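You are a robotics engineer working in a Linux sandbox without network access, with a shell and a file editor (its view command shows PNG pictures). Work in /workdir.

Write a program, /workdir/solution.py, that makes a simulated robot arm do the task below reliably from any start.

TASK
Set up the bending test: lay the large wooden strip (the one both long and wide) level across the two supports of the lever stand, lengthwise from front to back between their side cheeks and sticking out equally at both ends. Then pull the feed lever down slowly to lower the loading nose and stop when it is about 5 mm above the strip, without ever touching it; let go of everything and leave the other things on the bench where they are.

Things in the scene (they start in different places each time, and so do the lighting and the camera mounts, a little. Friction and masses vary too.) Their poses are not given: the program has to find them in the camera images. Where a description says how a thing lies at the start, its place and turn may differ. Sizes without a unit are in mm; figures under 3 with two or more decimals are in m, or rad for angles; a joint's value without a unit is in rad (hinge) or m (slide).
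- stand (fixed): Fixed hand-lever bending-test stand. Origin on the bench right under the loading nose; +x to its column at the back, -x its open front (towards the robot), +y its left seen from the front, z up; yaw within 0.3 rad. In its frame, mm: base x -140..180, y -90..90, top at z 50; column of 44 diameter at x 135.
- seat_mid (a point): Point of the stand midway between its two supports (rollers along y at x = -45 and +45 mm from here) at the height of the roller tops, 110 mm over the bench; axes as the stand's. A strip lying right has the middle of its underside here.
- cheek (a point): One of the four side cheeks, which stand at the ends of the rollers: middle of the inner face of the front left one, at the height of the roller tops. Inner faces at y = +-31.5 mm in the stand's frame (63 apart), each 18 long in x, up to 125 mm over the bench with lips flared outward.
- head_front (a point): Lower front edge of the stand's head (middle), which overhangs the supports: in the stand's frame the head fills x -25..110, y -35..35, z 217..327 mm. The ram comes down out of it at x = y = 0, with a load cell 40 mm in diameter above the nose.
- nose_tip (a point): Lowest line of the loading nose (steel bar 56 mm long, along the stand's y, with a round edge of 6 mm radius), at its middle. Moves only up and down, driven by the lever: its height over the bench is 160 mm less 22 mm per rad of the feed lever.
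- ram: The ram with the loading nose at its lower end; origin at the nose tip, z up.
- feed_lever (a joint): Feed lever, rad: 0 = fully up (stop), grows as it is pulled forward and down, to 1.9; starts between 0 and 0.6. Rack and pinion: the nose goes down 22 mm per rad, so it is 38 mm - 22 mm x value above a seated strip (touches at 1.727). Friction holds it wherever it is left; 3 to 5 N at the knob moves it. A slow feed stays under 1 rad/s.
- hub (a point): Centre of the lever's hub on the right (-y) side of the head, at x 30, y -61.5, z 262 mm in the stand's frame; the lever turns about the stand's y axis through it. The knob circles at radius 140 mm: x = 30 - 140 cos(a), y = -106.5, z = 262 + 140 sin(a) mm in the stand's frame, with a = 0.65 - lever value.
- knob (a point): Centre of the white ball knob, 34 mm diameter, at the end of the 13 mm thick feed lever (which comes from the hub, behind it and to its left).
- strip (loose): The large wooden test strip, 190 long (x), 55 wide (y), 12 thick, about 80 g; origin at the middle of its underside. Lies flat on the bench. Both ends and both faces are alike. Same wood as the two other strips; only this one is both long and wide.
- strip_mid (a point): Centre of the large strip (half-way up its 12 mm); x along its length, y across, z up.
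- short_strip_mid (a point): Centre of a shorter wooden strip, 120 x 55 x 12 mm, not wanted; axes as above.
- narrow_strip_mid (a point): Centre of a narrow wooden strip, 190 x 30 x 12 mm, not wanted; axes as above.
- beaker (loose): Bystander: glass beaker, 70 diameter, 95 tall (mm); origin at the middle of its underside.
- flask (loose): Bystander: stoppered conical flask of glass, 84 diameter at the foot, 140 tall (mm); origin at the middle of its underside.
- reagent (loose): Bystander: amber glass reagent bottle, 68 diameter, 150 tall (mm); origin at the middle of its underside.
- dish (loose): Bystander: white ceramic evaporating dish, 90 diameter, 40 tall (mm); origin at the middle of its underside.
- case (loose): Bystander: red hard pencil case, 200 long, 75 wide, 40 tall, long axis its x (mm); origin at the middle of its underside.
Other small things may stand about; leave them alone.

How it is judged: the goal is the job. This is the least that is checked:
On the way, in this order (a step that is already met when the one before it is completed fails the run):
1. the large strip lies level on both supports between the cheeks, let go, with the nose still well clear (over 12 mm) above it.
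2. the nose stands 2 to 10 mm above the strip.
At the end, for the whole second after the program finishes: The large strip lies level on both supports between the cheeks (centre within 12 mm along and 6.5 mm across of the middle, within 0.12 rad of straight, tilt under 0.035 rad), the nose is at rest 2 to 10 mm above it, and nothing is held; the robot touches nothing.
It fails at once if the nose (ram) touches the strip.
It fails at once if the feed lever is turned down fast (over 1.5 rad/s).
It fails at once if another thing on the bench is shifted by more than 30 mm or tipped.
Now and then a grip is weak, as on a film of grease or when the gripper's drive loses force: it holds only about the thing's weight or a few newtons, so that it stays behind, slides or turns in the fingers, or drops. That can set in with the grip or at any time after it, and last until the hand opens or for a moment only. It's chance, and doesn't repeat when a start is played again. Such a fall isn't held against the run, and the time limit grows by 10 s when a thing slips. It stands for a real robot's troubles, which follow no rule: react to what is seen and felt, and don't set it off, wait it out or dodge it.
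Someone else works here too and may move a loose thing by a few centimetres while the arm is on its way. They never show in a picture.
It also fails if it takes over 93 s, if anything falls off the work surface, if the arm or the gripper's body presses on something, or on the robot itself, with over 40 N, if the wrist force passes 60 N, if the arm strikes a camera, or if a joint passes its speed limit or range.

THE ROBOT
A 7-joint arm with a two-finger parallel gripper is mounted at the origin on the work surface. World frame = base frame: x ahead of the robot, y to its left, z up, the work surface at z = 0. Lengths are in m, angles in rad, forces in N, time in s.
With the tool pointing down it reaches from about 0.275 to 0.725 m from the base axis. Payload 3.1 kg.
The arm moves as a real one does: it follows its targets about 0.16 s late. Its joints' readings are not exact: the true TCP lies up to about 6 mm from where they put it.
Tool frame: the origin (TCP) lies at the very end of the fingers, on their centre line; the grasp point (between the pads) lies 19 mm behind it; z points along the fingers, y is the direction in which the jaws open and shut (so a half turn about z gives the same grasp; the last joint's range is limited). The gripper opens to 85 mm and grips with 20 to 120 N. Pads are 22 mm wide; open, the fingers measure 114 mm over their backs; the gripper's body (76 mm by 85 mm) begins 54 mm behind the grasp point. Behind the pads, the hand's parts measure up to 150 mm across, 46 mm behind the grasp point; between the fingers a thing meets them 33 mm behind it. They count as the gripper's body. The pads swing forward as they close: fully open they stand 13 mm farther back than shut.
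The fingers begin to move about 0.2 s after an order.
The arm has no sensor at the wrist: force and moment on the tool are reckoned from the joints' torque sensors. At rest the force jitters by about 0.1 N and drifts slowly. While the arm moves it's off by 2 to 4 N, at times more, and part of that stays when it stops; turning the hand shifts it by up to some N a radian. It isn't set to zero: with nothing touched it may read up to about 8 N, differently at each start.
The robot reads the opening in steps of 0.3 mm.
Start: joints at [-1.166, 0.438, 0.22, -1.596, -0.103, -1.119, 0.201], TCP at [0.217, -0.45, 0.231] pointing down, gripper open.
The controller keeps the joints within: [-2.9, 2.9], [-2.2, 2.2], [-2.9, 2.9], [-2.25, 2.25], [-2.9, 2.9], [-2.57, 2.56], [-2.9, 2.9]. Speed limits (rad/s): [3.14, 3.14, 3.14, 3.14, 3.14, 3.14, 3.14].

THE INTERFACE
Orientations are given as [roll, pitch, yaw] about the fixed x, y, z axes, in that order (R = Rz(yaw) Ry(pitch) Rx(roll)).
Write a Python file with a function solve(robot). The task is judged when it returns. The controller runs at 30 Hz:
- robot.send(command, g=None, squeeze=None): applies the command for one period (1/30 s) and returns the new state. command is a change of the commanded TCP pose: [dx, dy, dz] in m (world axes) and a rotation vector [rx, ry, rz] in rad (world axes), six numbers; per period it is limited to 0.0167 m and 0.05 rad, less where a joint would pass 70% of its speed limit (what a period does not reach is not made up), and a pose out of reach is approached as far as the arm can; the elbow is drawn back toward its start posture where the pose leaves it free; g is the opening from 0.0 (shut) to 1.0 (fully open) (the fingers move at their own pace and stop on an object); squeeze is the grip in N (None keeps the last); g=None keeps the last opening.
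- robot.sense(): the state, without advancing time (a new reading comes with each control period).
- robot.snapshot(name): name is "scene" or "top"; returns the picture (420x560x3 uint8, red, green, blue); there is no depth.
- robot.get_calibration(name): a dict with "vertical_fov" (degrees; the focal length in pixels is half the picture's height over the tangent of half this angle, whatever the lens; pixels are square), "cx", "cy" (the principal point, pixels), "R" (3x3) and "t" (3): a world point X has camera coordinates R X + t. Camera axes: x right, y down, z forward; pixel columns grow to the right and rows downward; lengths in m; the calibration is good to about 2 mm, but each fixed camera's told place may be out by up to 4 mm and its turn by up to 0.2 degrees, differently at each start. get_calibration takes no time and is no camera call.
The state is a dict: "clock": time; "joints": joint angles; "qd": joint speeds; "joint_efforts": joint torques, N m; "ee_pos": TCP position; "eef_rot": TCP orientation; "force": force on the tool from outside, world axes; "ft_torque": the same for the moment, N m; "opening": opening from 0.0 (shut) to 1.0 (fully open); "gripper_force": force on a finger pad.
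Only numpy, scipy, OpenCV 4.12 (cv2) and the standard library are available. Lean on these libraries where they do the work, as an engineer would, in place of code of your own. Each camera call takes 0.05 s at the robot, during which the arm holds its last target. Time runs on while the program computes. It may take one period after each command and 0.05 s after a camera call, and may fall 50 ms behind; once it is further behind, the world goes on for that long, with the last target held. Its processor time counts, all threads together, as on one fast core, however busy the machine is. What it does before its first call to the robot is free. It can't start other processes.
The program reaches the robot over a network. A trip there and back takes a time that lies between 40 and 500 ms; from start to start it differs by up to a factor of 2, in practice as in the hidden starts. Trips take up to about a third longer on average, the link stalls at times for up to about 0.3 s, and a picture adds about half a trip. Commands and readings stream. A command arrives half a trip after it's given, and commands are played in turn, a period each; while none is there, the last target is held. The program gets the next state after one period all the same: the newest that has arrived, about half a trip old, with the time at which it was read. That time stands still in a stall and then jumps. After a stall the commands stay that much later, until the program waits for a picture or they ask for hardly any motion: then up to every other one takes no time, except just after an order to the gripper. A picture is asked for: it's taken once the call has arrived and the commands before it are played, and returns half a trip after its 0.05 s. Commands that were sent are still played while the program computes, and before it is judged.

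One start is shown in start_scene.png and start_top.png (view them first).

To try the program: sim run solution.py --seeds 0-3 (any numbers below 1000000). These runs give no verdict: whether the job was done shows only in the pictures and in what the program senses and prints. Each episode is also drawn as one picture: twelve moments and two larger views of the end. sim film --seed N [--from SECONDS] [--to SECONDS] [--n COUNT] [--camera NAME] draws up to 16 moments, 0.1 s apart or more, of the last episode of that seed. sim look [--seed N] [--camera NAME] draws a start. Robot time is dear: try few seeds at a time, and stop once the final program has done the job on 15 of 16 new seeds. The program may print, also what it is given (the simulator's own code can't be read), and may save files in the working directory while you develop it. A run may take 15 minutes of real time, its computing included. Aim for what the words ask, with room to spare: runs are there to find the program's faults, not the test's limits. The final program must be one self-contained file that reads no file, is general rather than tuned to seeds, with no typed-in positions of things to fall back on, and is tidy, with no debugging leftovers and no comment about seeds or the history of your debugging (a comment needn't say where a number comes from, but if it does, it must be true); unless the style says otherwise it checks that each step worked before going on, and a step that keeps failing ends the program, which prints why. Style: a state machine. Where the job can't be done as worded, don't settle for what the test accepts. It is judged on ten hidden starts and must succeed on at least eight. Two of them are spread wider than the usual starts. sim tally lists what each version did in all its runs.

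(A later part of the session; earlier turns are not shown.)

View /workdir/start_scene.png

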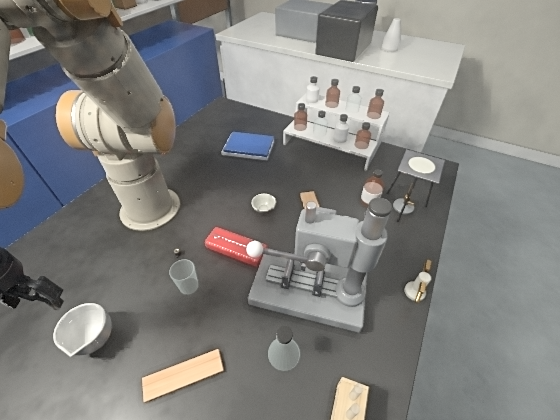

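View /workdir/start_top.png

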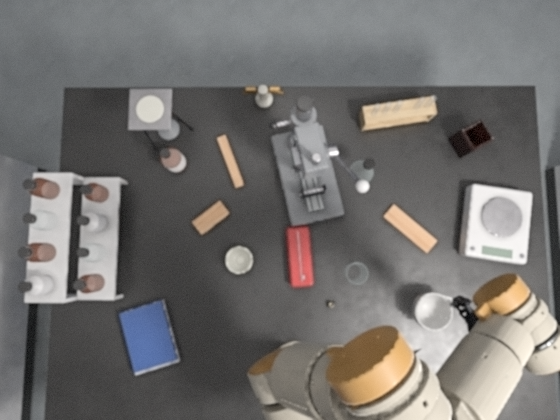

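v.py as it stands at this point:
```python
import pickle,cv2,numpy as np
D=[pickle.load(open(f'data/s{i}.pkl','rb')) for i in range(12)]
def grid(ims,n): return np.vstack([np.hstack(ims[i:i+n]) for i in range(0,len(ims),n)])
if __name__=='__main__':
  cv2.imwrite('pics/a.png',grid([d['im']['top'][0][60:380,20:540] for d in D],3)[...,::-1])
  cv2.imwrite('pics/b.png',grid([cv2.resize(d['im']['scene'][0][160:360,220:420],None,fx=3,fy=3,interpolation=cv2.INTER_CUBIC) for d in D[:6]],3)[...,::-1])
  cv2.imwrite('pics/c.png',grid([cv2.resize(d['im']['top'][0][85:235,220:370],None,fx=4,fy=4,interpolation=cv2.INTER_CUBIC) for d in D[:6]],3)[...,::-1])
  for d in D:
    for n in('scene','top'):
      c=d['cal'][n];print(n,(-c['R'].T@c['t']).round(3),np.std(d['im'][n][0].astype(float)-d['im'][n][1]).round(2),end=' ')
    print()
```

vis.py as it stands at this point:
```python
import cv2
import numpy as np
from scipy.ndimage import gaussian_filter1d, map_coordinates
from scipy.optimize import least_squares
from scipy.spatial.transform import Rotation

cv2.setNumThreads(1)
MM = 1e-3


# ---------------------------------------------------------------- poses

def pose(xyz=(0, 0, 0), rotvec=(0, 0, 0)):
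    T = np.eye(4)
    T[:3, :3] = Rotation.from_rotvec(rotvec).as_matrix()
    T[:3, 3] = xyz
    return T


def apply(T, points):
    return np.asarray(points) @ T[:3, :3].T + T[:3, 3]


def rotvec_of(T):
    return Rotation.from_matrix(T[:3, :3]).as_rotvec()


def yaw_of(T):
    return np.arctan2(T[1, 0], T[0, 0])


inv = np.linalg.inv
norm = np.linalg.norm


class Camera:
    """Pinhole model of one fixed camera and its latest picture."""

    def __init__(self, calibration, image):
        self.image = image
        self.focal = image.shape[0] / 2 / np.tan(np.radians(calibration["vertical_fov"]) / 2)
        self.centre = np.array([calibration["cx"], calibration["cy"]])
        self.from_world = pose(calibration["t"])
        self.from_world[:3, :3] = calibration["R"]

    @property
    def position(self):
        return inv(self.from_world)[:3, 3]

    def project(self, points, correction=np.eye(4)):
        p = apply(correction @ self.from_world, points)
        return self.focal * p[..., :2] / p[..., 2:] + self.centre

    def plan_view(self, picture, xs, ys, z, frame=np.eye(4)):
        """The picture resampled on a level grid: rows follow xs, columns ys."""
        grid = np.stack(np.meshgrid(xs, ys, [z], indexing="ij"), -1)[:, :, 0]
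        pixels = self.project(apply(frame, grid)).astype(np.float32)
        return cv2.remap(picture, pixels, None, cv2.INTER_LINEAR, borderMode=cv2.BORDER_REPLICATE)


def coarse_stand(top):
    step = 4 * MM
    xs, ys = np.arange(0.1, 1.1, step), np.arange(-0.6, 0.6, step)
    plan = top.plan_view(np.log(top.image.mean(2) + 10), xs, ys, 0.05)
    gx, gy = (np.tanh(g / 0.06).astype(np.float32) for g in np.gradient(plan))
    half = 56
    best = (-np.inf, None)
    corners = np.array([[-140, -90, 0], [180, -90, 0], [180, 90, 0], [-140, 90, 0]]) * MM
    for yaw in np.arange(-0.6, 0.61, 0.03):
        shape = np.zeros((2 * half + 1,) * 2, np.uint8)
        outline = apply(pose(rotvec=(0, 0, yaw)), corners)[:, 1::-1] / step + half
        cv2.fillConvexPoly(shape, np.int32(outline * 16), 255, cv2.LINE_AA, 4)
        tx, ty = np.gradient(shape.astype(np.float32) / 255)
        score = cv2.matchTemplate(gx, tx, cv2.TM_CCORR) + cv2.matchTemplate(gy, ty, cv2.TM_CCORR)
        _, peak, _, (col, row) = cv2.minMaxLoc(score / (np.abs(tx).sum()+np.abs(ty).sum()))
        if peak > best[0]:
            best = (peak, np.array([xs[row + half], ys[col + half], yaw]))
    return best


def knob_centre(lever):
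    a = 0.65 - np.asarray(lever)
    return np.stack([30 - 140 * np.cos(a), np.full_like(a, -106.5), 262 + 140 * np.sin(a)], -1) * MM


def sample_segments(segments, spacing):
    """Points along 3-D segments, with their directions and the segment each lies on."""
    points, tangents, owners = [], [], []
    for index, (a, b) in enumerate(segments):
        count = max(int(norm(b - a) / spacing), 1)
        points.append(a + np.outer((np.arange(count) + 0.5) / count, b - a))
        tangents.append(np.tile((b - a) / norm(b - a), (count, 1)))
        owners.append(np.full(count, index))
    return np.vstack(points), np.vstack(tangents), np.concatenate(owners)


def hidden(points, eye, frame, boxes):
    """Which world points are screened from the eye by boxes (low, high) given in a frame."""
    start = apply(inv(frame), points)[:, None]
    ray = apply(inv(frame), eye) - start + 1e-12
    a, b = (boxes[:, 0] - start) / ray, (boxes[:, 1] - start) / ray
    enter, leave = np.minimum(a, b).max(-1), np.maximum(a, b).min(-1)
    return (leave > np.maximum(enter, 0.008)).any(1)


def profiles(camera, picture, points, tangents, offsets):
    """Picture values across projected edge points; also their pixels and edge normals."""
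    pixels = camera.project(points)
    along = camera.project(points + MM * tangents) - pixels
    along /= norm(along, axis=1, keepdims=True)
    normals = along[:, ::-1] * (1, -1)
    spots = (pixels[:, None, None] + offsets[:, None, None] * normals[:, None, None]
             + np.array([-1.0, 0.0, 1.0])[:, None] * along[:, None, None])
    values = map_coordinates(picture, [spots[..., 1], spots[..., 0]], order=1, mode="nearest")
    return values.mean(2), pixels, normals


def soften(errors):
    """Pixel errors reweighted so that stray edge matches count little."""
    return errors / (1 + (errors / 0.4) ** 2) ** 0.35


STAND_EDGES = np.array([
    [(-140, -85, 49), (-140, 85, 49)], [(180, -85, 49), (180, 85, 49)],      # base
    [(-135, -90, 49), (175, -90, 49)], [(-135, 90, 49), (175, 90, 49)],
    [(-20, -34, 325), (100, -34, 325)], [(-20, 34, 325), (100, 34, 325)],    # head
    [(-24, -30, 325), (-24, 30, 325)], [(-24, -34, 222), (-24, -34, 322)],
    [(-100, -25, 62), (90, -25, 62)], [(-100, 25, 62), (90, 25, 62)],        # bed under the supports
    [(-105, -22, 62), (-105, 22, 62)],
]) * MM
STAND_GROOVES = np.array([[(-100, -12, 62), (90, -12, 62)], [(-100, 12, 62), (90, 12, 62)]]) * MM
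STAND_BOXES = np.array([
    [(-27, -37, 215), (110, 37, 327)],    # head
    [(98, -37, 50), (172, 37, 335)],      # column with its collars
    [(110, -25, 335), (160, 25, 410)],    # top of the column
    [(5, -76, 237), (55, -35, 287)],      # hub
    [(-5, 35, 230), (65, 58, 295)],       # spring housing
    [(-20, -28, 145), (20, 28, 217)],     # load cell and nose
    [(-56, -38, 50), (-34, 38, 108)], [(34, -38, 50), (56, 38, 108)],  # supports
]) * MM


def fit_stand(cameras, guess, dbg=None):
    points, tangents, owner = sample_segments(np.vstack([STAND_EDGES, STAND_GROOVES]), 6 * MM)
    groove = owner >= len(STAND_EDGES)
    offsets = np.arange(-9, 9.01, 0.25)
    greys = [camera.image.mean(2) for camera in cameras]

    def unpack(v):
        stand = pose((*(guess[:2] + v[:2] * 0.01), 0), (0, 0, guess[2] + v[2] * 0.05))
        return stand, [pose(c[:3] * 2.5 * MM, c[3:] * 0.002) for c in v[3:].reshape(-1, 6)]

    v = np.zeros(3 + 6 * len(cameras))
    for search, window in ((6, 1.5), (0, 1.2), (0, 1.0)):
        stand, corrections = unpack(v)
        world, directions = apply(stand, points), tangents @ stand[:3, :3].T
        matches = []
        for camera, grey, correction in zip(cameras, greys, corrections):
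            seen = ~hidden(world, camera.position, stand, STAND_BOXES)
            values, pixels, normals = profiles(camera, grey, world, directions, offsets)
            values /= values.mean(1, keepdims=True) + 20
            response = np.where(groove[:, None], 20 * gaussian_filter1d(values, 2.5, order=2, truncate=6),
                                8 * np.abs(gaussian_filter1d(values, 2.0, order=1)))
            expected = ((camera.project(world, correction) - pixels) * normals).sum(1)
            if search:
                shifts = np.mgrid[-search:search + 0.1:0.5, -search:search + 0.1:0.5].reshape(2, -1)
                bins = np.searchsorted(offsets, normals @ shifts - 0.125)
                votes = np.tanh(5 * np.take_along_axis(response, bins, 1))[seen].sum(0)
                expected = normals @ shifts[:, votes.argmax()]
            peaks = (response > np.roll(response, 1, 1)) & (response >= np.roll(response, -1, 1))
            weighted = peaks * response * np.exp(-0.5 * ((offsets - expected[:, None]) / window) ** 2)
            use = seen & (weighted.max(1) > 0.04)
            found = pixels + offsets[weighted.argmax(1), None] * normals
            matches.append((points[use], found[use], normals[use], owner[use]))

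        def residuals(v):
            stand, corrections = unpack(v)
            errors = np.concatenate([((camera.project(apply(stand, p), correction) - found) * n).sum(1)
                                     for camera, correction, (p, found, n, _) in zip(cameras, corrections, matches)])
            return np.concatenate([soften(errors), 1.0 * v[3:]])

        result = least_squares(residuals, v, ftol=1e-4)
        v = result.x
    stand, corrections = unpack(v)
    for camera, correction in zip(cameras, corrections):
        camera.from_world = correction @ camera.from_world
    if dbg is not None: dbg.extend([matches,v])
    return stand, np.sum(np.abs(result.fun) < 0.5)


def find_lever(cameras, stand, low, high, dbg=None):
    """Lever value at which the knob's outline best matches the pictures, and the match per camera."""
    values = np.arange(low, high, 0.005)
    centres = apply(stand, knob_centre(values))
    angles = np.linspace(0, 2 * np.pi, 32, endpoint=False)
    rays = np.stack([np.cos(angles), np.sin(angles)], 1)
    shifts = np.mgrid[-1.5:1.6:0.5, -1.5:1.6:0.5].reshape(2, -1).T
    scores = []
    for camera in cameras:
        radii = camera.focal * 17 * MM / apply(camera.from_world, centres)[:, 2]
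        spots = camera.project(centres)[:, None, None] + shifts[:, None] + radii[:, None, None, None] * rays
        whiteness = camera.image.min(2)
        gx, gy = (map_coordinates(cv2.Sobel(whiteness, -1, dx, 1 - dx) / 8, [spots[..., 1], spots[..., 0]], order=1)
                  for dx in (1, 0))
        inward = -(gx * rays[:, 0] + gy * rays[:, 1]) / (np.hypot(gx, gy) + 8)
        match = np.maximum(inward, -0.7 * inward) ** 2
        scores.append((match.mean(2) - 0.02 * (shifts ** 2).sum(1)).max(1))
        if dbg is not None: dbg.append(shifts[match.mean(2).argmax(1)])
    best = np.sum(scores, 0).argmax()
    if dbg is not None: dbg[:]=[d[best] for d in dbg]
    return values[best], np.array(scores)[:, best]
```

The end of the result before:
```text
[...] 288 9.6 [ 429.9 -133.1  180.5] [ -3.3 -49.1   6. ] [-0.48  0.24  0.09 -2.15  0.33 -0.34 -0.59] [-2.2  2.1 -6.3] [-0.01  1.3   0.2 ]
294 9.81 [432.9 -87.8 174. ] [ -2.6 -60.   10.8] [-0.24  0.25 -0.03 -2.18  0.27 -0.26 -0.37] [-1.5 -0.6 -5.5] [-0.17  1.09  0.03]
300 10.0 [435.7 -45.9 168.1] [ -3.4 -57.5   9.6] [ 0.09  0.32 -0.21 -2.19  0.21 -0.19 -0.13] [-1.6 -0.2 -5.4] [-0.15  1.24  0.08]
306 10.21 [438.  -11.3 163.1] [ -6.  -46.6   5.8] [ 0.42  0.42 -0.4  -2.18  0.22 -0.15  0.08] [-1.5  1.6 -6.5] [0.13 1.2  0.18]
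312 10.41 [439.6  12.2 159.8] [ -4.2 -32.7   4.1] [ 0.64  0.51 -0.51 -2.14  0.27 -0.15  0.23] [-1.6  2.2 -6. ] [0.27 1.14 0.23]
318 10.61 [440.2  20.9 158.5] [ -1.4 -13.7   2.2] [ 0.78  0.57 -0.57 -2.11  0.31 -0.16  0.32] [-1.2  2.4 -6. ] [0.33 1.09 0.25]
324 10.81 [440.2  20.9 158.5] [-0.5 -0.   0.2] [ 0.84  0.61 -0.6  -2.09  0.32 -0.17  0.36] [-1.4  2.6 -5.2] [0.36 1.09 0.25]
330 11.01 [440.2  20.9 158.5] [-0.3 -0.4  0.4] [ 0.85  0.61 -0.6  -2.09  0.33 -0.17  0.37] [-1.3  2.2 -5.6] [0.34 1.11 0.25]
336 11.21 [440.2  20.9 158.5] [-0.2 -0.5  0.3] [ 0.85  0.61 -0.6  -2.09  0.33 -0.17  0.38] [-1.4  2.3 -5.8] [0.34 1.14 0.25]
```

```bash
cd /workdir; cat > solution.py <<'E'
"""Set up the bending test: seat the large strip on the supports, then feed the nose down.

The stand, the lever and the strip are measured by fitting their known shapes to both cameras.
The strip is held by one end, so that the hand stays in front of the stand's head, and is lined
up with the supports by sight. `BendingTest` is the state machine; each state checks its own
result and returns the next state.

Poses are 4x4 matrices in metres. The hand frame is the tool frame turned half a turn about its
x axis, so a hand pointing straight down has its z axis up.
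"""
from collections import Counter, namedtuple

import cv2
import numpy as np
from numpy.linalg import inv, norm
from scipy.interpolate import make_interp_spline
from scipy.ndimage import gaussian_filter1d, map_coordinates, uniform_filter1d
from scipy.optimize import least_squares
from scipy.spatial.transform import Rotation
from scipy.special import ndtr

cv2.setNumThreads(1)

MM = 1e-3
PERIOD = 1 / 30
UP = np.array([0.0, 0.0, 1.0])

# The strip, and the stand in its own frame.
LENGTH, WIDTH, THICKNESS = 190 * MM, 55 * MM, 12 * MM
SEAT_HEIGHT = 110 * MM
KNOB_DIAMETER = 34 * MM
NOSE_TOP, NOSE_FEED = 160 * MM, 22 * MM
BASE_TOP = np.array([(-140, -90, 50), (180, -90, 50), (180, 90, 50), (-140, 90, 50)]) * MM
STAND_EDGES = np.array([
    [(-140, -85, 49), (-140, 85, 49)], [(180, -85, 49), (180, 85, 49)],      # base
    [(-135, -90, 49), (175, -90, 49)], [(-135, 90, 49), (175, 90, 49)],
    [(-20, -34, 325), (100, -34, 325)], [(-20, 34, 325), (100, 34, 325)],    # head
    [(-24, -30, 325), (-24, 30, 325)], [(-24, -34, 222), (-24, -34, 322)],
    [(-100, -25, 62), (90, -25, 62)], [(-100, 25, 62), (90, 25, 62)],        # bed of the supports
    [(-105, -22, 62), (-105, 22, 62)],
]) * MM
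STAND_GROOVES = np.array([[(-100, -12, 62), (90, -12, 62)], [(-100, 12, 62), (90, 12, 62)]]) * MM
STAND_BOXES = np.array([
    [(-138, -88, 0), (178, 88, 47)],                                         # base
    [(-27, -37, 215), (110, 37, 327)],                                       # head
    [(98, -37, 50), (172, 37, 335)], [(110, -25, 335), (160, 25, 410)],      # column
    [(5, -76, 237), (55, -35, 287)], [(-5, 35, 230), (65, 58, 310)],         # hub and far side
    [(-20, -28, 145), (20, 28, 217)], [(-12, -12, 327), (12, 12, 380)],      # ram
    *[[(x - 11, -38, 50), (x + 11, 38, 108)] for x in (-45, 45)],            # supports
    *[[(x - 10, y - 5, 100), (x + 10, y + 5, 126)] for x in (-45, 45) for y in (-36, 36)],  # cheeks
]) * MM
HAND_BOXES = np.array([
    [(-14, 26, 0), (14, 60, 60)], [(-14, -60, 0), (14, -26, 60)],            # fingers
    [(-21, -75, 45), (21, 75, 110)], [(-44, -46, 72), (44, 46, 300)],        # linkage and body
    [(-75, -130, 290), (75, 150, 440)],                                      # wrist
]) * MM

# How the job is done.
GAP = 5 * MM                 # wanted between nose and strip
STRIP_LEAN, KNOB_LEAN = 0.2, 0.6  # the hand leans back, away from the stand's head
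GRIP_INSET = 16 * MM         # fingertips from the end of the strip
GRIP_HEIGHT = 3.5 * MM       # fingertips over its underside
STRIP_SQUEEZE, LIGHT_SQUEEZE = 80, 20
TRAVEL_HEIGHT = 170 * MM     # fingertips; a carried strip clears the tallest bystander
FRONT_X = -215 * MM          # hand in the stand's frame; a carried strip ends short of the ram
SIDE_Y = 170 * MM            # beyond this the hand is beside the stand


class Failure(Exception):
    """The job cannot go on."""


# ---------------------------------------------------------------------------- geometry

def pose(xyz=(0, 0, 0), rpy=(0, 0, 0)):
    T = np.eye(4)
    T[:3, :3] = Rotation.from_euler("xyz", rpy).as_matrix()
    T[:3, 3] = xyz
    return T


def rpy_of(T):
    return Rotation.from_matrix(T[:3, :3]).as_euler("xyz")


def apply(T, points):
    return np.asarray(points) @ T[:3, :3].T + T[:3, 3]


def shifted(T, offset):
    return pose(offset) @ T


def difference(a, b):
    """Translation and rotation vector, in world axes, that take pose a to pose b."""
    return np.r_[b[:3, 3] - a[:3, 3], Rotation.from_matrix(b[:3, :3] @ a[:3, :3].T).as_rotvec()]


def strip_ends(strip):
    return apply(strip, [(-LENGTH / 2, 0, 0), (LENGTH / 2, 0, 0)])


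def strip_distance(a, b):
    return norm(strip_ends(a) - strip_ends(b), axis=1).max()


def knob_centre(lever):
    a = 0.65 - np.asarray(lever)
    return np.stack([30 - 140 * np.cos(a), np.full_like(a, -106.5), 262 + 140 * np.sin(a)], -1) * MM


def lever_boxes(lever):
    centres = np.linspace(np.array([30, -61.5, 262]) * MM, knob_centre(lever), 14)
    radii = np.r_[np.full(13, 8 * MM), KNOB_DIAMETER / 2][:, None]
    return np.stack([centres - radii, centres + radii], 1)


def nose_gap(lever):
    """Height of the nose over a seated strip."""
    return NOSE_TOP - NOSE_FEED * lever - SEAT_HEIGHT - THICKNESS


def hidden(points, eye, frame, boxes):
    """Which world points are screened from the eye by boxes (low, high) given in a frame."""
    start = apply(inv(frame), points)[:, None]
    ray = apply(inv(frame), eye) - start + 1e-12
    a, b = (boxes[:, 0] - start) / ray, (boxes[:, 1] - start) / ray
    enter, leave = np.minimum(a, b).max(-1), np.maximum(a, b).min(-1)
    return (leave > np.maximum(enter, 0.008)).any(1)


GRIP = pose((GRIP_INSET - LENGTH / 2, 0, GRIP_HEIGHT), (0, -STRIP_LEAN, 0))  # hand in the strip's frame


# ---------------------------------------------------------------------------- cameras

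def chroma(image):
    """Red less green and green less blue: near zero on anything grey, lit or shaded."""
    return image[..., :2] - image[..., 1:]


class Camera:
    """A fixed camera: its model, its latest picture and the scene's colours without the strip."""

    def __init__(self, robot, name):
        self.robot, self.name = robot, name
        self.capture()
        self.backdrop = np.zeros_like(chroma(self.image))
        calibration = robot.get_calibration(name)
        self.focal = self.image.shape[0] / 2 / np.tan(np.radians(calibration["vertical_fov"]) / 2)
        self.centre = np.array([calibration["cx"], calibration["cy"]])
        self.from_world = pose(calibration["t"])
        self.from_world[:3, :3] = calibration["R"]

    def capture(self):
        self.image = self.robot.snapshot(self.name).astype(np.float32)

    @property
    def position(self):
        return inv(self.from_world)[:3, 3]

    def project(self, points, correction=np.eye(4)):
        p = apply(correction @ self.from_world, points)
        return self.focal * p[..., :2] / p[..., 2:] + self.centre

    def on_plane(self, pixels, origin, normal=UP):
        """World points at which the pixels' rays meet a plane."""
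        rays = np.c_[(pixels - self.centre) / self.focal, np.ones(len(pixels))] @ self.from_world[:3, :3]
        return self.position + rays * ((origin - self.position) @ normal / (rays @ normal))[:, None]


# ---------------------------------------------------------------------------- seeing the stand

def search_stand(top):
    """Rough x, y and yaw of the stand, from the outline of its base in a plan view."""
    step, half = 4 * MM, 56
    xs, ys = np.arange(0.1, 1.1, step), np.arange(-0.6, 0.6, step)
    grid = np.stack(np.meshgrid(xs, ys, BASE_TOP[0, 2], indexing="ij"), -1)[:, :, 0]
    plan = cv2.remap(np.log(top.image.mean(2) + 10), top.project(grid).astype(np.float32), None,
                     cv2.INTER_LINEAR, borderMode=cv2.BORDER_REPLICATE)
    slopes = np.tanh(np.dstack(np.gradient(plan)) / 0.06)
    candidates = []
    for yaw in np.arange(-0.6, 0.61, 0.03):
        shape = np.zeros((2 * half + 1, 2 * half + 1), np.uint8)
        outline = apply(pose(rpy=(0, 0, yaw)), BASE_TOP)[:, 1::-1] / step + half
        cv2.fillConvexPoly(shape, np.int32(outline * 16), 255, cv2.LINE_AA, 4)
        template = np.dstack(np.gradient(shape.astype(np.float32)))
        score = cv2.matchTemplate(slopes, template / np.abs(template).sum(), cv2.TM_CCORR)
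        _, peak, _, (col, row) = cv2.minMaxLoc(score)
        candidates.append((peak, xs[row + half], ys[col + half], yaw))
    return np.array(max(candidates)[1:])


def sample_segments(segments, spacing):
    """Points along 3-D segments, with their directions and the segment each lies on."""
    points, tangents, owners = [], [], []
    for index, (a, b) in enumerate(segments):
        count = int(norm(b - a) / spacing)
        points.append(a + np.outer((np.arange(count) + 0.5) / count, b - a))
        tangents.append(np.tile((b - a) / norm(b - a), (count, 1)))
        owners.append(np.full(count, index))
    return np.vstack(points), np.vstack(tangents), np.concatenate(owners)


def match_stand_edges(camera, stand, correction, search):
    """Model points of the stand, the pixels where they are seen, and the edge normals there.

    The whole model is first slid over the picture by up to `search` pixels."""
    points, tangents, owners = sample_segments(np.vstack([STAND_EDGES, STAND_GROOVES]), 6 * MM)
    pixels = camera.project(apply(stand, points), correction)
    along = camera.project(apply(stand, points + MM * tangents), correction) - pixels
    along /= norm(along, axis=1, keepdims=True)
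    normals = along[:, ::-1] * (1, -1)
    offsets = np.arange(-10, 10.01, 0.25)
    spots = (pixels[:, None, None] + offsets[:, None, None] * normals[:, None, None]
             + np.arange(-1, 2)[:, None] * along[:, None, None])
    profiles = map_coordinates(camera.image.mean(2), [spots[..., 1], spots[..., 0]], order=1).mean(2)
    profiles /= profiles.mean(1, keepdims=True) + 20
    response = np.where(owners[:, None] < len(STAND_EDGES),
                        8 * np.abs(gaussian_filter1d(profiles, 2.0, order=1)),
                        20 * gaussian_filter1d(profiles, 2.5, order=2, truncate=6))
    seen = ~hidden(apply(stand, points), camera.position, stand, STAND_BOXES)

    slides = normals @ np.mgrid[-search:search + 0.1:0.5, -search:search + 0.1:0.5].reshape(2, -1)
    votes = np.take_along_axis(response, np.searchsorted(offsets, slides - 0.125), 1)
    expected = slides[:, [np.tanh(5 * votes[seen]).sum(0).argmax()]]

    peaks = (response > np.roll(response, 1, 1)) & (response >= np.roll(response, -1, 1))
    strength = peaks * response * np.exp(-0.5 * ((offsets - expected) / 1.2) ** 2)
    use = seen & (strength.max(1) > 0.04)
    found = pixels + offsets[strength.argmax(1), None] * normals
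    return points[use], found[use], normals[use]


def fit_stand(cameras, guess):
    """The stand's pose, a small correction per camera that makes both agree on it,
    and the number of edge points that fit in the worse camera."""
    def unpack(v):
        stand = pose((*(guess[:2] + 0.01 * v[:2]), 0), (0, 0, guess[2] + 0.05 * v[2]))
        return stand, [pose(2.5 * MM * c[:3], 0.002 * c[3:]) for c in v[3:].reshape(-1, 6)]

    def pixel_errors(v, matches):
        stand, corrections = unpack(v)
        return [((camera.project(apply(stand, points), correction) - found) * normals).sum(1)
                for camera, correction, (points, found, normals) in zip(cameras, corrections, matches)]

    def residuals(v, matches):
        errors = np.concatenate(pixel_errors(v, matches))
        return np.r_[errors / (1 + (errors / 0.4) ** 2) ** 0.35, v[3:]]  # stray matches count little

    v = np.zeros(3 + 6 * len(cameras))
    for search in (6, 1, 0):
        stand, corrections = unpack(v)
        matches = [match_stand_edges(camera, stand, correction, search)
                   for camera, correction in zip(cameras, corrections)]
        v = least_squares(residuals, v, ftol=1e-4, args=(matches,)).x
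    return *unpack(v), min(np.sum(np.abs(e) < 0.5) for e in pixel_errors(v, matches))


def fit_lever(cameras, stand, low, high):
    """Lever value at which the knob's outline best matches the pictures, and that match (0 to 1)."""
    values = np.arange(low, high, 0.005)
    centres = apply(stand, knob_centre(values))
    angles = np.linspace(0, 2 * np.pi, 32, endpoint=False)
    rays = np.c_[np.cos(angles), np.sin(angles)]
    slack = np.mgrid[-1.5:1.6:0.5, -1.5:1.6:0.5].reshape(2, -1).T
    score = np.zeros(len(values))
    for camera in cameras:
        radii = camera.focal * KNOB_DIAMETER / 2 / apply(camera.from_world, centres)[:, 2]
        spots = camera.project(centres)[:, None, None] + slack[:, None] + radii[:, None, None, None] * rays
        gy, gx = (map_coordinates(slope, [spots[..., 1], spots[..., 0]], order=1)
                  for slope in np.gradient(cv2.GaussianBlur(camera.image.min(2), None, 0.6)))
        inward = -(gx * rays[:, 0] + gy * rays[:, 1]) / (np.hypot(gx, gy) + 8)
        match = np.maximum(inward, -0.7 * inward) ** 2  # glare behind the knob may outshine it
        score += (match.mean(2) - 0.02 * (slack ** 2).sum(1)).max(1) / len(cameras)
    return values[score.argmax()], score.max()


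# ---------------------------------------------------------------------------- seeing the strip

Sighting = namedtuple("Sighting", "pose misfit views")
GOOD_FIT = 0.3  # misfit: colour left unexplained, as a share of the wood's own

# How far a fit may stray from its guess: x, y, z, roll, pitch, yaw in the strip's frame.
LYING = np.array([0.05, 0.05, 1e-5, 1e-5, 1e-5, 0.3])
HELD = np.array([0.02, 0.02, 0.01, 0.003, 0.1, 0.05])
FREE = np.array([0.05, 0.05, 0.05, 0.1, 0.3, 0.3])

STRIP_CORNERS = np.array([(x, y, z) for x in (-LENGTH / 2, LENGTH / 2)
                          for y in (-WIDTH / 2, WIDTH / 2) for z in (0, THICKNESS)])
# Counter-clockwise seen from outside; the two broad faces first.
STRIP_FACES = np.array([(1, 5, 7, 3), (0, 2, 6, 4), (0, 4, 5, 1), (2, 3, 7, 6), (0, 1, 3, 2), (4, 6, 7, 5)])
FACE_SHADES = (1, 1, 0.6, 0.6, 0.6, 0.6)
LENS_BLUR = 0.9  # pixels
WOOD = np.array([44.0, 40.0])  # typical chroma


def strip_mask(camera, strip, margin):
    mask = np.zeros(camera.image.shape[:2], np.uint8)
    outline = cv2.convexHull(np.int32(np.round(camera.project(apply(strip, STRIP_CORNERS)))))
    cv2.fillConvexPoly(mask, outline, 1)
    return cv2.polylines(mask, [outline], True, 1, 2 * margin)


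class StripPatch:
    """The unscreened pixels around a supposed strip in one camera, to compare drawings of it with."""

    def __init__(self, camera, strip, screens, margin, blur):
        rows, cols = np.nonzero(strip_mask(camera, strip, margin))
        stride = max(1, int(blur))
        pixels = np.c_[cols, rows][(rows % stride == 0) & (cols % stride == 0)]
        points = camera.on_plane(pixels, apply(strip, THICKNESS * UP), strip[:3, 2])
        seen = ~np.any([hidden(points, camera.position, *screen) for screen in screens], 0)
        x, y, _ = apply(inv(strip), points[seen]).T
        self.camera, self.pixels, self.blur = camera, pixels[seen], np.hypot(blur, LENS_BLUR)
        self.area = stride ** 2 * np.sum((np.abs(x) < LENGTH / 2) & (np.abs(y) < WIDTH / 2))
        self.colour, self.backdrop = (cv2.GaussianBlur(picture, None, blur)[self.pixels[:, 1], self.pixels[:, 0]]
                                      for picture in (chroma(camera.image), camera.backdrop))
        knots = np.linspace(-LENGTH / 2, LENGTH / 2, 3)
        self.lighting = np.stack([np.interp(x, knots, row) for row in np.eye(3)], 1)

    def compare(self, strip):
        """Draw the strip over the backdrop; return the colour errors and how covered each pixel is."""
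        cover, shade = np.zeros((2, len(self.pixels), 1))
        for quad, tone in zip(self.camera.project(apply(strip, STRIP_CORNERS))[STRIP_FACES], FACE_SHADES):
            if cv2.contourArea(quad.astype(np.float32), oriented=True) < 0:
                normals = (np.roll(quad, -1, 0) - quad)[:, ::-1] * (1, -1)
                normals /= norm(normals, axis=1, keepdims=True)
                inside = ndtr((self.pixels @ normals.T - (quad * normals).sum(1)) / self.blur)
                face = np.maximum(inside[:, :2] + inside[:, 2:] - 1, 0).prod(1, keepdims=True)
                cover += face
                shade += tone * face
        basis = shade * self.lighting
        rest = self.colour - (1 - cover) * self.backdrop
        tint = np.linalg.solve(basis.T @ basis + 0.1 * np.eye(3), basis.T @ (rest - shade * WOOD))
        return rest - basis @ np.maximum(WOOD + tint, 0.45 * WOOD), cover


def fit_strip(cameras, screens, guess, freedom):
    """Refine a guess at the strip's pose, from blurred pictures to sharp ones."""
    def strip_at(v):
        return guess @ pose(*np.split(v * freedom, 2))

    def residuals(v, patches):
        strip = strip_at(v)
        errors = np.concatenate([patch.compare(strip)[0].ravel() for patch in patches])
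        return np.r_[errors / (1 + (errors / 12) ** 2) ** 0.25 / 20, v]

    v = np.zeros(6)
    for margin, blur in ((14, 3.0), (5, 0.5)):
        patches = [StripPatch(camera, strip_at(v), screens, margin, blur) for camera in cameras]
        patches = [patch for patch in patches if patch.area > 80]
        if not patches:
            return Sighting(guess, np.inf, 0)
        v = least_squares(residuals, v, ftol=1e-3, max_nfev=15, args=(patches,)).x
    comparisons = [patch.compare(strip_at(v)) for patch in patches]
    misfit = max(norm(errors) / (norm(cover) * norm(WOOD) + 1e-9) for errors, cover in comparisons)
    return Sighting(strip_at(v), misfit, len(patches))


def wood_patches(top):
    """Outlines, in pixels, of the wood-coloured patches in the top picture."""
    red, yellow = np.moveaxis(cv2.GaussianBlur(chroma(top.image) - top.backdrop.clip(max=0), None, 0.8), 2, 0)
    mask = (red > 16) & (yellow > 16) & (red < 3 * yellow) & (top.backdrop.min(2) < 16)
    outlines, _ = cv2.findContours(mask.astype(np.uint8), cv2.RETR_EXTERNAL, cv2.CHAIN_APPROX_NONE)
    return [outline[:, 0] for outline in outlines if 150 < cv2.contourArea(outline) < 1800]


def level_rectangle(top, outline, height):
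    """Pose, length and width of a level strip at a given height that would show this outline."""
    points = top.on_plane(outline, (height + THICKNESS) * UP)
    centre, (length, width), degrees = cv2.minAreaRect(points[:, :2].astype(np.float32))
    if width > length:
        length, width, degrees = width, length, degrees + 90
    return pose((*centre, height), (0, 0, np.radians((degrees + 90) % 180 - 90))), length, width


def best_of(sightings):
    """The best of some sightings, or None if none is good."""
    return min((s for s in sightings if s.misfit < GOOD_FIT), key=lambda s: s.misfit, default=None)


# ---------------------------------------------------------------------------- the arm

class Arm:
    """Smooth and guarded moves of the hand, and the gripper."""
    STROKE = 85 * MM

    def __init__(self, robot):
        self.robot = robot
        self.state = robot.sense()
        self.target = self.hand

    @property
    def hand(self):
        return pose(self.state["ee_pos"], self.state["eef_rot"]) @ pose(rpy=(np.pi, 0, 0))

    @property
    def force(self):
        return np.array(self.state["force"])

    @property
    def width(self):
        return self.state["opening"] * self.STROKE

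    def holds(self, width):
        return abs(self.width - width) < 5 * MM

    def step(self, target, **gripper):
        self.state = self.robot.send(difference(self.target, target), **gripper)
        self.target = target

    def wait(self, seconds):
        """Hold still; return the mean force meanwhile."""
        forces = []
        for _ in range(round(seconds / PERIOD)):
            self.step(self.target)
            forces.append(self.force)
        return np.mean(forces, 0)

    def settle(self):
        """Wait for the hand to arrive. If it comes to rest elsewhere, go on from there."""
        deadline = self.state["clock"] + 1.2
        while self.state["clock"] < deadline:
            self.wait(0.1)
            error = difference(self.hand, self.target)
            if norm(error[:3]) < 1.2 * MM and norm(error[3:]) < 0.01:
                return True
        if norm(error[:3]) < 4 * MM and norm(error[3:]) < 0.02:
            return True
        self.target = self.hand
        return False

    def path(self, waypoints, speed):
        """One pose per period through the waypoints, with rounded corners and gentle ends."""
        knots = np.array([np.r_[T[:3, 3], rpy_of(T)] for T in (self.target, *waypoints)])
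        legs = np.diff(knots, axis=0)
        durations = np.maximum(norm(legs[:, :3], axis=1), 0.25 * norm(legs[:, 3:], axis=1)) / speed
        times = np.r_[0, np.cumsum(durations + 1e-6)]
        ticks = np.arange(-6, times[-1] / PERIOD + 8) * PERIOD
        samples = make_interp_spline(times, knots, k=1)(ticks.clip(0, times[-1]))
        for window in (11, 5):
            samples = uniform_filter1d(samples, window, axis=0, mode="nearest")
        return [pose(sample[:3], sample[3:]) for sample in samples]

    def move(self, *waypoints, speed=0.3, force_limit=15, proceed=lambda: True):
        """Move through the waypoints. False if that was cut short, by a force or by `proceed`."""
        for _ in range(2):
            usual = self.force
            for target in self.path(waypoints, speed):
                self.step(target)
                if norm(self.force - usual) > force_limit:
                    self.back_off(3 * MM * (self.force - usual) / norm(self.force - usual))
                    return False
                if not proceed():
                    self.settle()
                    return False
                usual += 0.03 * (self.force - usual)
            if self.settle():
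                return True
            waypoints = waypoints[-1:]
        return False

    def back_off(self, offset):
        """Take the target back at once to just short of where the hand was last read."""
        goal = shifted(self.target, self.hand[:3, 3] + offset - self.target[:3, 3])
        way = difference(self.target, goal)[:3]
        count = int(norm(way) / (12 * MM)) + 1
        for _ in range(count):
            self.step(shifted(self.target, way / count))
        self.settle()

    def touch_down(self, depth, threshold):
        """Creep down until something bears on the hand; return the hand's height there, or None."""
        floor = self.target[2, 3] - depth
        usual = self.wait(0.1)[2]
        while self.target[2, 3] > floor:
            clock = self.state["clock"]
            self.step(shifted(self.target, -5 * MM * PERIOD * UP))
            while self.state["clock"] == clock:  # no new reading: do not press on blind
                self.step(self.target)
            if self.force[2] - usual > threshold:
                height = self.hand[2, 3]
                self.back_off(0.7 * MM * UP)
                return height
            usual += 0.03 * (self.force[2] - usual)
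        return None

    def set_fingers(self, width, squeeze=None):
        """Order an opening and wait until the fingers have stopped."""
        self.step(self.target, g=width / self.STROKE, squeeze=squeeze)
        before, until = np.inf, self.state["clock"] + 0.45
        while abs(self.width - before) > 0.5 * MM:
            before = self.width
            while self.state["clock"] < until:
                self.step(self.target)
            until = self.state["clock"] + 0.15


# ---------------------------------------------------------------------------- the job

class BendingTest:
    """State machine: every state is a method that returns the next one, or None at the end."""
    MAX_VISITS = 6

    def __init__(self, robot):
        self.robot = robot
        self.top = Camera(robot, "top")
        self.cameras = [Camera(robot, "scene"), self.top]
        self.arm = None
        self.stand = None             # pose of the stand
        self.lever = None             # lever value last seen
        self.strip = None             # pose of the strip last seen
        self.clear_spot = None        # where it first lay on the bench
        self.in_hand = None           # its pose in the hand
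        self.aim = np.zeros(3)        # where the arm reads a place, less where the cameras see it

    def run(self):
        visits = Counter()
        state = self.survey
        while state:
            visits[state] += 1
            if visits[state] > self.MAX_VISITS:
                raise Failure(f"still no success after {self.MAX_VISITS} tries of '{state.__name__}'")
            state = state()

    def retry(self, state, reason):
        print(f"{self.robot.sense()['clock']:.1f} s: {reason}; next: {state.__name__}")
        return state

    # ---- looking

    def capture(self):
        for camera in self.cameras:
            camera.capture()
        if self.arm:
            self.arm.wait(PERIOD)

    def sight(self, guess, freedom):
        screens = [(self.stand, np.vstack([STAND_BOXES, lever_boxes(self.lever)])), (self.arm.hand, HAND_BOXES)]
        return fit_strip(self.cameras, screens, guess, freedom)

    def sight_on_bench(self):
        rectangles = [level_rectangle(self.top, outline, 0) for outline in wood_patches(self.top)]
        return best_of(self.sight(guess, LYING) for guess, length, width in rectangles
                       if abs(length - LENGTH) < 25 * MM and abs(width - WIDTH) < 13 * MM)

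    def sight_anywhere(self):
        """Look for the strip at any height and slope, as after a fall."""
        sightings = []
        for outline in wood_patches(self.top):
            for height in (20 * MM, 80 * MM):
                guess, length, _ = level_rectangle(self.top, outline, height)
                if 70 * MM < length < LENGTH + 30 * MM:
                    sightings.append(self.sight(guess @ pose(((LENGTH - length) / 2, 0, 0)), FREE))
        return best_of(sightings)

    def sight_in_hand(self):
        """Measure how the strip sits in the hand; true if it still sits well enough to be seated."""
        self.capture()
        expected = shifted(self.arm.hand, -self.aim) @ inv(GRIP)
        sighting = self.sight(expected, HELD)
        self.strip, self.in_hand = sighting.pose, inv(self.arm.hand) @ sighting.pose
        error = inv(expected @ GRIP) @ sighting.pose @ GRIP
        return (self.gripping() and sighting.misfit < GOOD_FIT
                and np.abs(error[:3, 3]).max() < 13 * MM and norm(rpy_of(error)) < 0.12)

    def gripping(self):
        return self.arm.holds(WIDTH)

    # ---- places and routes

    def in_stand(self, T):
        return inv(self.stand) @ T

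    def over_stand(self, T):
        x, y, _ = self.in_stand(T)[:3, 3]
        return x > FRONT_X + 10 * MM and abs(y) < SIDE_Y

    def hand_for(self, x, z):
        """Hand pose that holds the strip level on the stand's centre line, its middle at x and z."""
        return self.stand @ pose((x, 0, z)) @ inv(self.in_hand)

    def front_pose(self, height=TRAVEL_HEIGHT):
        return self.stand @ pose((FRONT_X, 0, height), (0, -STRIP_LEAN, 0))

    def route(self, goal):
        """Waypoints to a goal: over the things on the bench and round the front of the stand."""
        a, b = (self.in_stand(shifted(T, max(TRAVEL_HEIGHT - T[2, 3], 0) * UP)) for T in (self.arm.target, goal))
        waypoints = [a]
        for y in np.sign(b[1, 3] - a[1, 3]) * np.array([-SIDE_Y, SIDE_Y]):
            if (y - a[1, 3]) * (b[1, 3] - y) > 0:
                share = (y - a[1, 3]) / (b[1, 3] - a[1, 3])
                waypoints.append(pose((FRONT_X, y, a[2, 3] + share * (b[2, 3] - a[2, 3])),
                                      rpy_of(a) + share * (rpy_of(b) - rpy_of(a))))
        return [self.stand @ T for T in (*waypoints, b)] + [goal]

    # ---- states: fetching the strip

    def survey(self):
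        """Find the stand, the lever and the large strip."""
        self.stand, corrections, support = fit_stand(self.cameras, search_stand(self.top))
        if support < 120:
            self.capture()
            return self.retry(self.survey, "the stand is not found")
        for camera, correction in zip(self.cameras, corrections):
            camera.from_world = correction @ camera.from_world
        self.lever, match = fit_lever(self.cameras, self.stand, -0.03, 0.9)
        self.capture()
        self.arm = Arm(self.robot)
        if match < 0.25:
            return self.retry(self.survey, "the lever's knob is not found")
        sighting = self.sight_on_bench()
        if not sighting:
            return self.retry(self.survey, "the large strip is not found")
        self.strip = self.clear_spot = sighting.pose
        for camera in self.cameras:
            bare = cv2.inpaint(camera.image.astype(np.uint8), strip_mask(camera, self.strip, 5), 3, cv2.INPAINT_TELEA)
            camera.backdrop = chroma(bare.astype(np.float32))
        return self.approach

    def approach(self):
        """Bring the open hand over the strip's near end and see that the strip is still there."""
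        hover = shifted(self.strip @ GRIP, self.aim + 22 * MM * UP)
        nearby = norm(difference(self.arm.target, hover)[:3]) < 60 * MM
        if not self.arm.move(*([hover] if nearby else self.route(hover))):
            return self.retry(self.search, "the hand did not get to the strip")
        self.capture()
        sighting = best_of([self.sight(self.strip, LYING)]) or self.sight_on_bench()
        if not sighting:
            return self.retry(self.search, "the strip is no longer there")
        moved, self.strip = strip_distance(self.strip, sighting.pose), sighting.pose
        if moved > 5 * MM:
            return self.retry(self.approach, "the strip has moved")
        return self.grasp

    def grasp(self):
        """Feel for the bench with the open fingers, then close them just above it."""
        arm = self.arm
        grip = shifted(self.strip @ GRIP, self.aim)
        if self.strip[2, 3] < 2 * MM:
            # Fully open, the pads stand 13 mm back, and the lean lowers their rear corners.
            clearance = (13 * np.cos(STRIP_LEAN) - 11 * np.sin(STRIP_LEAN)) * MM
            grip[2, 3] = self.aim[2] - clearance + 7 * MM
            arm.move(shifted(grip, 13 * MM * UP), speed=0.1)
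            if not arm.move(grip, speed=0.012, force_limit=4):
                return self.retry(self.search, "the fingers met something above the bench")
            contact = arm.touch_down(17 * MM, 2.5)
            if contact is None:
                return self.retry(self.search, "the fingers did not find the bench")
            self.aim[2] = contact + clearance
            grip[2, 3] = self.aim[2] + GRIP_HEIGHT
        if not arm.move(grip, speed=0.02, force_limit=5):
            return self.retry(self.search, "the fingers met something beside the strip")
        arm.set_fingers(0, STRIP_SQUEEZE)
        if not self.gripping():
            return self.retry(self.search, "the fingers missed the strip")
        return self.lift

    def lift(self):
        """Raise the strip a little and see that it came along."""
        if self.arm.move(shifted(self.arm.target, 60 * MM * UP), speed=0.15, proceed=self.gripping):
            if self.sight_in_hand():
                return self.carry
        return self.retry(self.put_down, "the strip did not come up properly")

    def carry(self):
        """Take the strip to the front of the stand."""
        if self.arm.move(*self.route(self.front_pose()), speed=0.25, proceed=self.gripping):
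            return self.align
        return self.retry(self.put_down, "the strip did not get to the stand")

    # ---- states: seating it

    def entry_height(self):
        """Height of the strip's underside on the way in: over the cheeks, but well under the nose."""
        return SEAT_HEIGHT + min(18 * MM, nose_gap(self.lever) - 12 * MM)

    def align(self):
        """Line the strip up with the supports by sight, its far end still short of the nose."""
        x, z = FRONT_X - GRIP[0, 3], self.entry_height()
        for _ in range(4):
            if not self.sight_in_hand():
                return self.retry(self.put_down, "the strip has slipped")
            if strip_distance(self.in_stand(self.strip), pose((x, 0, z))) < 2.5 * MM:
                return self.insert
            self.arm.move(self.hand_for(x, max(z, self.strip[2, 3] - 20 * MM)), self.hand_for(x, z),
                          speed=0.06, force_limit=6, proceed=self.gripping)
        return self.retry(self.put_down, "the strip does not line up")

    def insert(self):
        """Slide the strip in under the nose."""
        if self.arm.move(self.hand_for(0, self.entry_height()), speed=0.08, force_limit=6, proceed=self.gripping):
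            return self.seat
        return self.retry(self.withdraw, "the strip did not slide in")

    def seat(self):
        """Lower the strip until the rollers bear it."""
        if not self.arm.move(self.hand_for(0, SEAT_HEIGHT + 3.5 * MM), speed=0.025, force_limit=6):
            return self.retry(self.withdraw, "the strip caught on the way down")
        self.arm.touch_down(7 * MM, 2.0)
        return self.release

    def release(self):
        """Let go, stand back and see how the strip lies."""
        arm = self.arm
        arm.set_fingers(arm.STROKE)
        arm.move(shifted(arm.target, 25 * MM * UP - 20 * MM * self.stand[:3, 0]), self.front_pose(0.22), speed=0.2)
        self.capture()
        sighting = best_of([self.sight(self.stand @ pose(SEAT_HEIGHT * UP), FREE)])
        if not sighting:
            return self.retry(self.search, "the strip is not on the supports")
        self.strip = sighting.pose
        if not self.seated():
            return self.retry(self.approach, "the strip does not lie right")
        return self.grip_knob

    def seated(self):
        error = difference(pose(SEAT_HEIGHT * UP), self.in_stand(self.strip))
        return np.all(np.abs(error) < (6 * MM, 5.5 * MM, 4 * MM, 0.12, 0.04, 0.09))

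    # ---- states: recovery

    def withdraw(self):
        """Draw the strip back out of the stand to line it up afresh."""
        if self.gripping():
            back = FRONT_X - self.in_stand(self.arm.target)[0, 3]
            if self.arm.move(shifted(self.arm.target, back * self.stand[:3, 0]), speed=0.08, proceed=self.gripping):
                return self.align
        return self.search

    def put_down(self):
        raise Failure("put down")

    def search(self):
        raise Failure("search")

    # ---- states: feeding the nose

    def knob_pose(self, lever):
        """Hand pose with the knob between the pads and the jaws along the lever's axis."""
        return shifted(self.stand @ pose(knob_centre(lever), (0, -KNOB_LEAN, 0)) @ pose(-17 * MM * UP), self.aim)

    def grip_knob(self):
        arm = self.arm
        grip = self.knob_pose(self.lever)
        ready = grip @ pose(60 * MM * UP)
        if not (arm.move(shifted(arm.target, max(ready[2, 3] - arm.target[2, 3], 0) * UP), ready)
                and arm.move(grip, speed=0.08, force_limit=6)):
            return self.retry(self.check_gap, "the hand did not get to the knob")
        self.unloaded = arm.wait(0.2)
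        arm.set_fingers(KNOB_DIAMETER + 14 * MM, LIGHT_SQUEEZE)
        arm.set_fingers(0)
        if not arm.holds(KNOB_DIAMETER):
            return self.retry(self.check_gap, "the fingers missed the knob")
        return self.feed

    def feed(self):
        """Lead the knob slowly along its arc, giving way to forces across the arc."""
        arm = self.arm
        goal = (nose_gap(0) - GAP) / NOSE_FEED
        give = np.zeros(3)
        hub = apply(self.stand, knob_centre([0, np.pi]).mean(0)) + self.aim
        arc = [self.knob_pose(lever) for lever in np.linspace(self.lever, goal, 40)]
        for target in arm.path(arc, speed=0.05):
            tangent = np.cross(apply(target, 17 * MM * UP) - hub, self.stand[:3, 1])
            load = arm.force - self.unloaded
            load -= tangent * (load @ tangent) / (tangent @ tangent)
            give += 0.2 * MM * PERIOD * load * max(0, 1 - 3 / (norm(load) + 1e-9))
            arm.step(shifted(target, give))
            if not arm.holds(KNOB_DIAMETER) or norm(arm.force - self.unloaded) > 35:
                return self.retry(self.check_gap, "the knob slipped or jammed")
        arm.settle()
        return self.check_gap

    def check_gap(self):
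        """Let go of the knob, stand back and read the nose's height off the lever."""
        arm = self.arm
        arm.set_fingers(70 * MM)
        clear = arm.target @ pose(70 * MM * UP)
        arm.move(clear, self.front_pose(max(clear[2, 3], 0.22)), speed=0.2)
        self.capture()
        lever, match = fit_lever(self.cameras, self.stand, self.lever - 0.3, 1.9)
        if match < 0.25:
            raise Failure("the knob is not seen, so the gap cannot be confirmed")
        self.lever = lever
        if abs(nose_gap(lever) - GAP) > 1.3 * MM:
            return self.retry(self.grip_knob, f"the nose is {nose_gap(lever) / MM:.1f} mm above the strip")
        print(f"Done: the nose is {nose_gap(lever) / MM:.1f} mm above the seated strip.")
        return None


def solve(robot):
    try:
        BendingTest(robot).run()
    except Failure as failure:
        print(f"Stopped: {failure}.")
E
# pads stand ~4 mm back at the strip's width, so the TCP goes that much lower than the fingertips
python - <<'E'
s=open('solution.py').read()
s=s.replace("GRIP_INSET = 16 * MM         # fingertips from","GRIP_INSET = 17 * MM         # TCP from").replace("GRIP_HEIGHT = 3.5 * MM       # fingertips over its underside","GRIP_HEIGHT = -0.3 * MM      # TCP over its underside; at this opening the pads end 4 mm short of it")
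open('solution.py','w').write(s)
E
cat > devtail.py <<'E'

# ---- dev instrumentation
import pickle
np.set_printoptions(linewidth=200,suppress=True,precision=3)
class Rec:
    def __init__(s,r): s.r=r;s.log=[];s.ims=[];s.ev=[];s.cal={n:r.get_calibration(n) for n in('scene','top')};s.key='%d'%(abs(s.cal['top']['t'][0])*1e7);s.f=open('data/r_%s.pkl'%s.key,'wb');s.put('cal',s.cal)
    def put(s,*a): pickle.dump(a,s.f);s.f.flush()
    def send(s,c,**k): x=s.r.send(c,**k);s.put('s',x,k);return x
    def sense(s): return s.r.sense()
    def get_calibration(s,n): return s.cal[n]
    def snapshot(s,n): x=s.r.snapshot(n);s.put('im',n,x,s.r.sense());return x
_solve=solve
def solve(robot):
    R=Rec(robot);print('KEY',R.key)
    import functools
    def wrap(n):
        f=getattr(BendingTest,n)
        @functools.wraps(f)
        def g(self):
            t=R.sense()['clock'];R.put('st',n,t)
            print(' >%s %.1f'%(n,t),*(('w %.1f'%(self.arm.width*1e3),'aim',(self.aim*1e3).round(1),'lev %.3f'%self.lever,'q4 %.2f'%self.arm.state['joints'][3]) if self.arm and self.lever is not None else ()))
            return f(self)
        setattr(BendingTest,n,g)
    for n in 'survey approach grasp lift carry align insert seat release check_seat withdraw put_down search grip_knob feed check_gap recentre let_go release_knob'.split():
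        if hasattr(BendingTest,n): wrap(n)
    f=BendingTest.sight
    def sg(self,g,fr):
        s=f(self,g,fr);T=self.in_stand(s.pose);d=inv(g)@s.pose
        print('     see',(T[:3,3]*1e3).round(1),rpy_of(T),'d',(d[:3,3]*1e3).round(1),rpy_of(d),'mis %.2f'%s.misfit,s[2:])
        R.put('see',s.misfit,[c.project(apply(s.pose,STRIP_CORNERS)) for c in self.cameras]);return s
    BendingTest.sight=sg
    _solve(R)
E
cat > dev.sh <<'E'
cat solution.py devtail.py $2 > dev.py; sim run dev.py --seeds $1 > last.log; cat last.log >> all.log
awk '/^seed [0-9]+:/{s=$2;sub(":","",s)} /KEY/{system("mv data/r_"$2".pkl data/run"s".pkl")}' last.log
E
cat > t3.py <<'E'
import solution as S,time,numpy as np
from v import D
from solution import *
np.set_printoptions(linewidth=200,suppress=True,precision=3)
class F:
    def __init__(s,d): s.d=d
    def snapshot(s,n): return s.d['im'][n][0]
    def get_calibration(s,n): return s.d['cal'][n]
    def sense(s): return s.d['s']
    def send(s,*a,**k): return s.d['s']
B=[]
for d in D:
    b=BendingTest(F(d));sup=fit_stand(b.cameras,search_stand(b.top))[2];t=time.time();n=b.survey();t1=time.time()
    s=b.sight(b.strip,LYING);t2=time.time();f=b.sight(b.strip,FREE);B.append(b)
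    print(n.__name__,sup,np.array(fit_lever(b.cameras,b.stand,0,1.9)),'%.2f %.2f'%(t1-t,t2-t1),b.strip[:2,3],'%.2f %.2f'%(s.misfit,f.misfit),s.views,difference(s.pose,f.pose)*[1e3,1e3,1e3,1,1,1])
for bl in(.5,.7,.9,1.2):
  for sh in(.3,.45,.6,.8):
    S.LENS_BLUR=bl;S.FACE_SHADES=(1,1)+(sh,)*4
    print(bl,sh,[np.mean([fit_strip([b.cameras[k]],[(b.stand,STAND_BOXES)],b.strip,LYING).misfit for b in B if b.strip[1,3]<0]).round(4) for k in(0,1)])
E
OMP_NUM_THREADS=1 python t3.py
```

```text
approach 156 [0.46  0.477] 0.74 0.13 [ 0.525 -0.341] 0.15 0.15 2 [ 0.187 -0.483  1.597 -0.057  0.023  0.002]
approach 190 [0.185 0.55 ] 0.70 0.12 [0.533 0.384] 0.15 0.14 2 [-0.37  -1.661  8.277  0.082 -0.074 -0.008]
approach 169 [0.355 0.594] 0.71 0.12 [0.579 0.376] 0.15 0.14 2 [-0.048 -1.78   5.294  0.052 -0.003  0.003]
approach 190 [0.05  0.661] 0.73 0.15 [ 0.556 -0.338] 0.11 0.11 2 [ 0.665 -0.467  2.06  -0.048 -0.015  0.002]
approach 203 [0.34 0.58] 0.70 0.13 [ 0.532 -0.307] 0.14 0.14 2 [ 0.352 -0.376  0.749 -0.048 -0.021  0.001]
approach 156 [0.025 0.531] 0.74 0.16 [ 0.536 -0.365] 0.14 0.14 2 [ 0.176  0.149  0.127  0.02  -0.023  0.001]
approach 192 [0.56  0.576] 0.66 0.12 [0.474 0.378] 0.14 0.13 2 [ 0.172 -0.888  2.494  0.034  0.006 -0.   ]
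approach 199 [0.16  0.662] 0.69 0.11 [0.489 0.39 ] 0.15 0.15 2 [-0.126 -0.314  2.591  0.091  0.024 -0.006]
approach 177 [0.5   0.652] 0.72 0.16 [ 0.541 -0.301] 0.14 0.14 2 [ 1.001 -0.1    3.299  0.021 -0.035  0.001]
approach 147 [0.435 0.476] 0.68 0.12 [0.505 0.373] 0.14 0.13 2 [-0.013 -0.582  1.805  0.037  0.013  0.011]
approach 183 [0.295 0.475] 0.76 0.16 [ 0.531 -0.363] 0.15 0.15 2 [-0.637 -0.793 -1.883 -0.108  0.034  0.001]
approach 194 [0.01  0.652] 0.72 0.16 [ 0.497 -0.322] 0.17 0.15 2 [ 1.178 -0.513  3.858 -0.056 -0.034  0.001]
0.5 0.3 [np.float64(0.1172), np.float64(0.1688)]
0.5 0.45 [np.float64(0.114), np.float64(0.1643)]
0.5 0.6 [np.float64(0.1124), np.float64(0.1607)]
0.5 0.8 [np.float64(0.1126), np.float64(0.1572)]
0.7 0.3 [np.float64(0.1056), np.float64(0.1572)]
0.7 0.45 [np.float64(0.1027), np.float64(0.1527)]
0.7 0.6 [np.float64(0.1011), np.float64(0.1488)]
0.7 0.8 [np.float64(0.1011), np.float64(0.1449)]
0.9 0.3 [np.float64(0.0933), np.float64(0.1446)]
0.9 0.45 [np.float64(0.0906), np.float64(0.14)]
0.9 0.6 [np.float64(0.089), np.float64(0.136)]
0.9 0.8 [np.float64(0.0889), np.float64(0.1316)]
1.2 0.3 [np.float64(0.0752), np.float64(0.1256)]
1.2 0.45 [np.float64(0.0725), np.float64(0.1208)]
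1.2 0.6 [np.float64(0.071), np.float64(0.1164)]
1.2 0.8 [np.float64(0.0708), np.float64(0.1115)]
```

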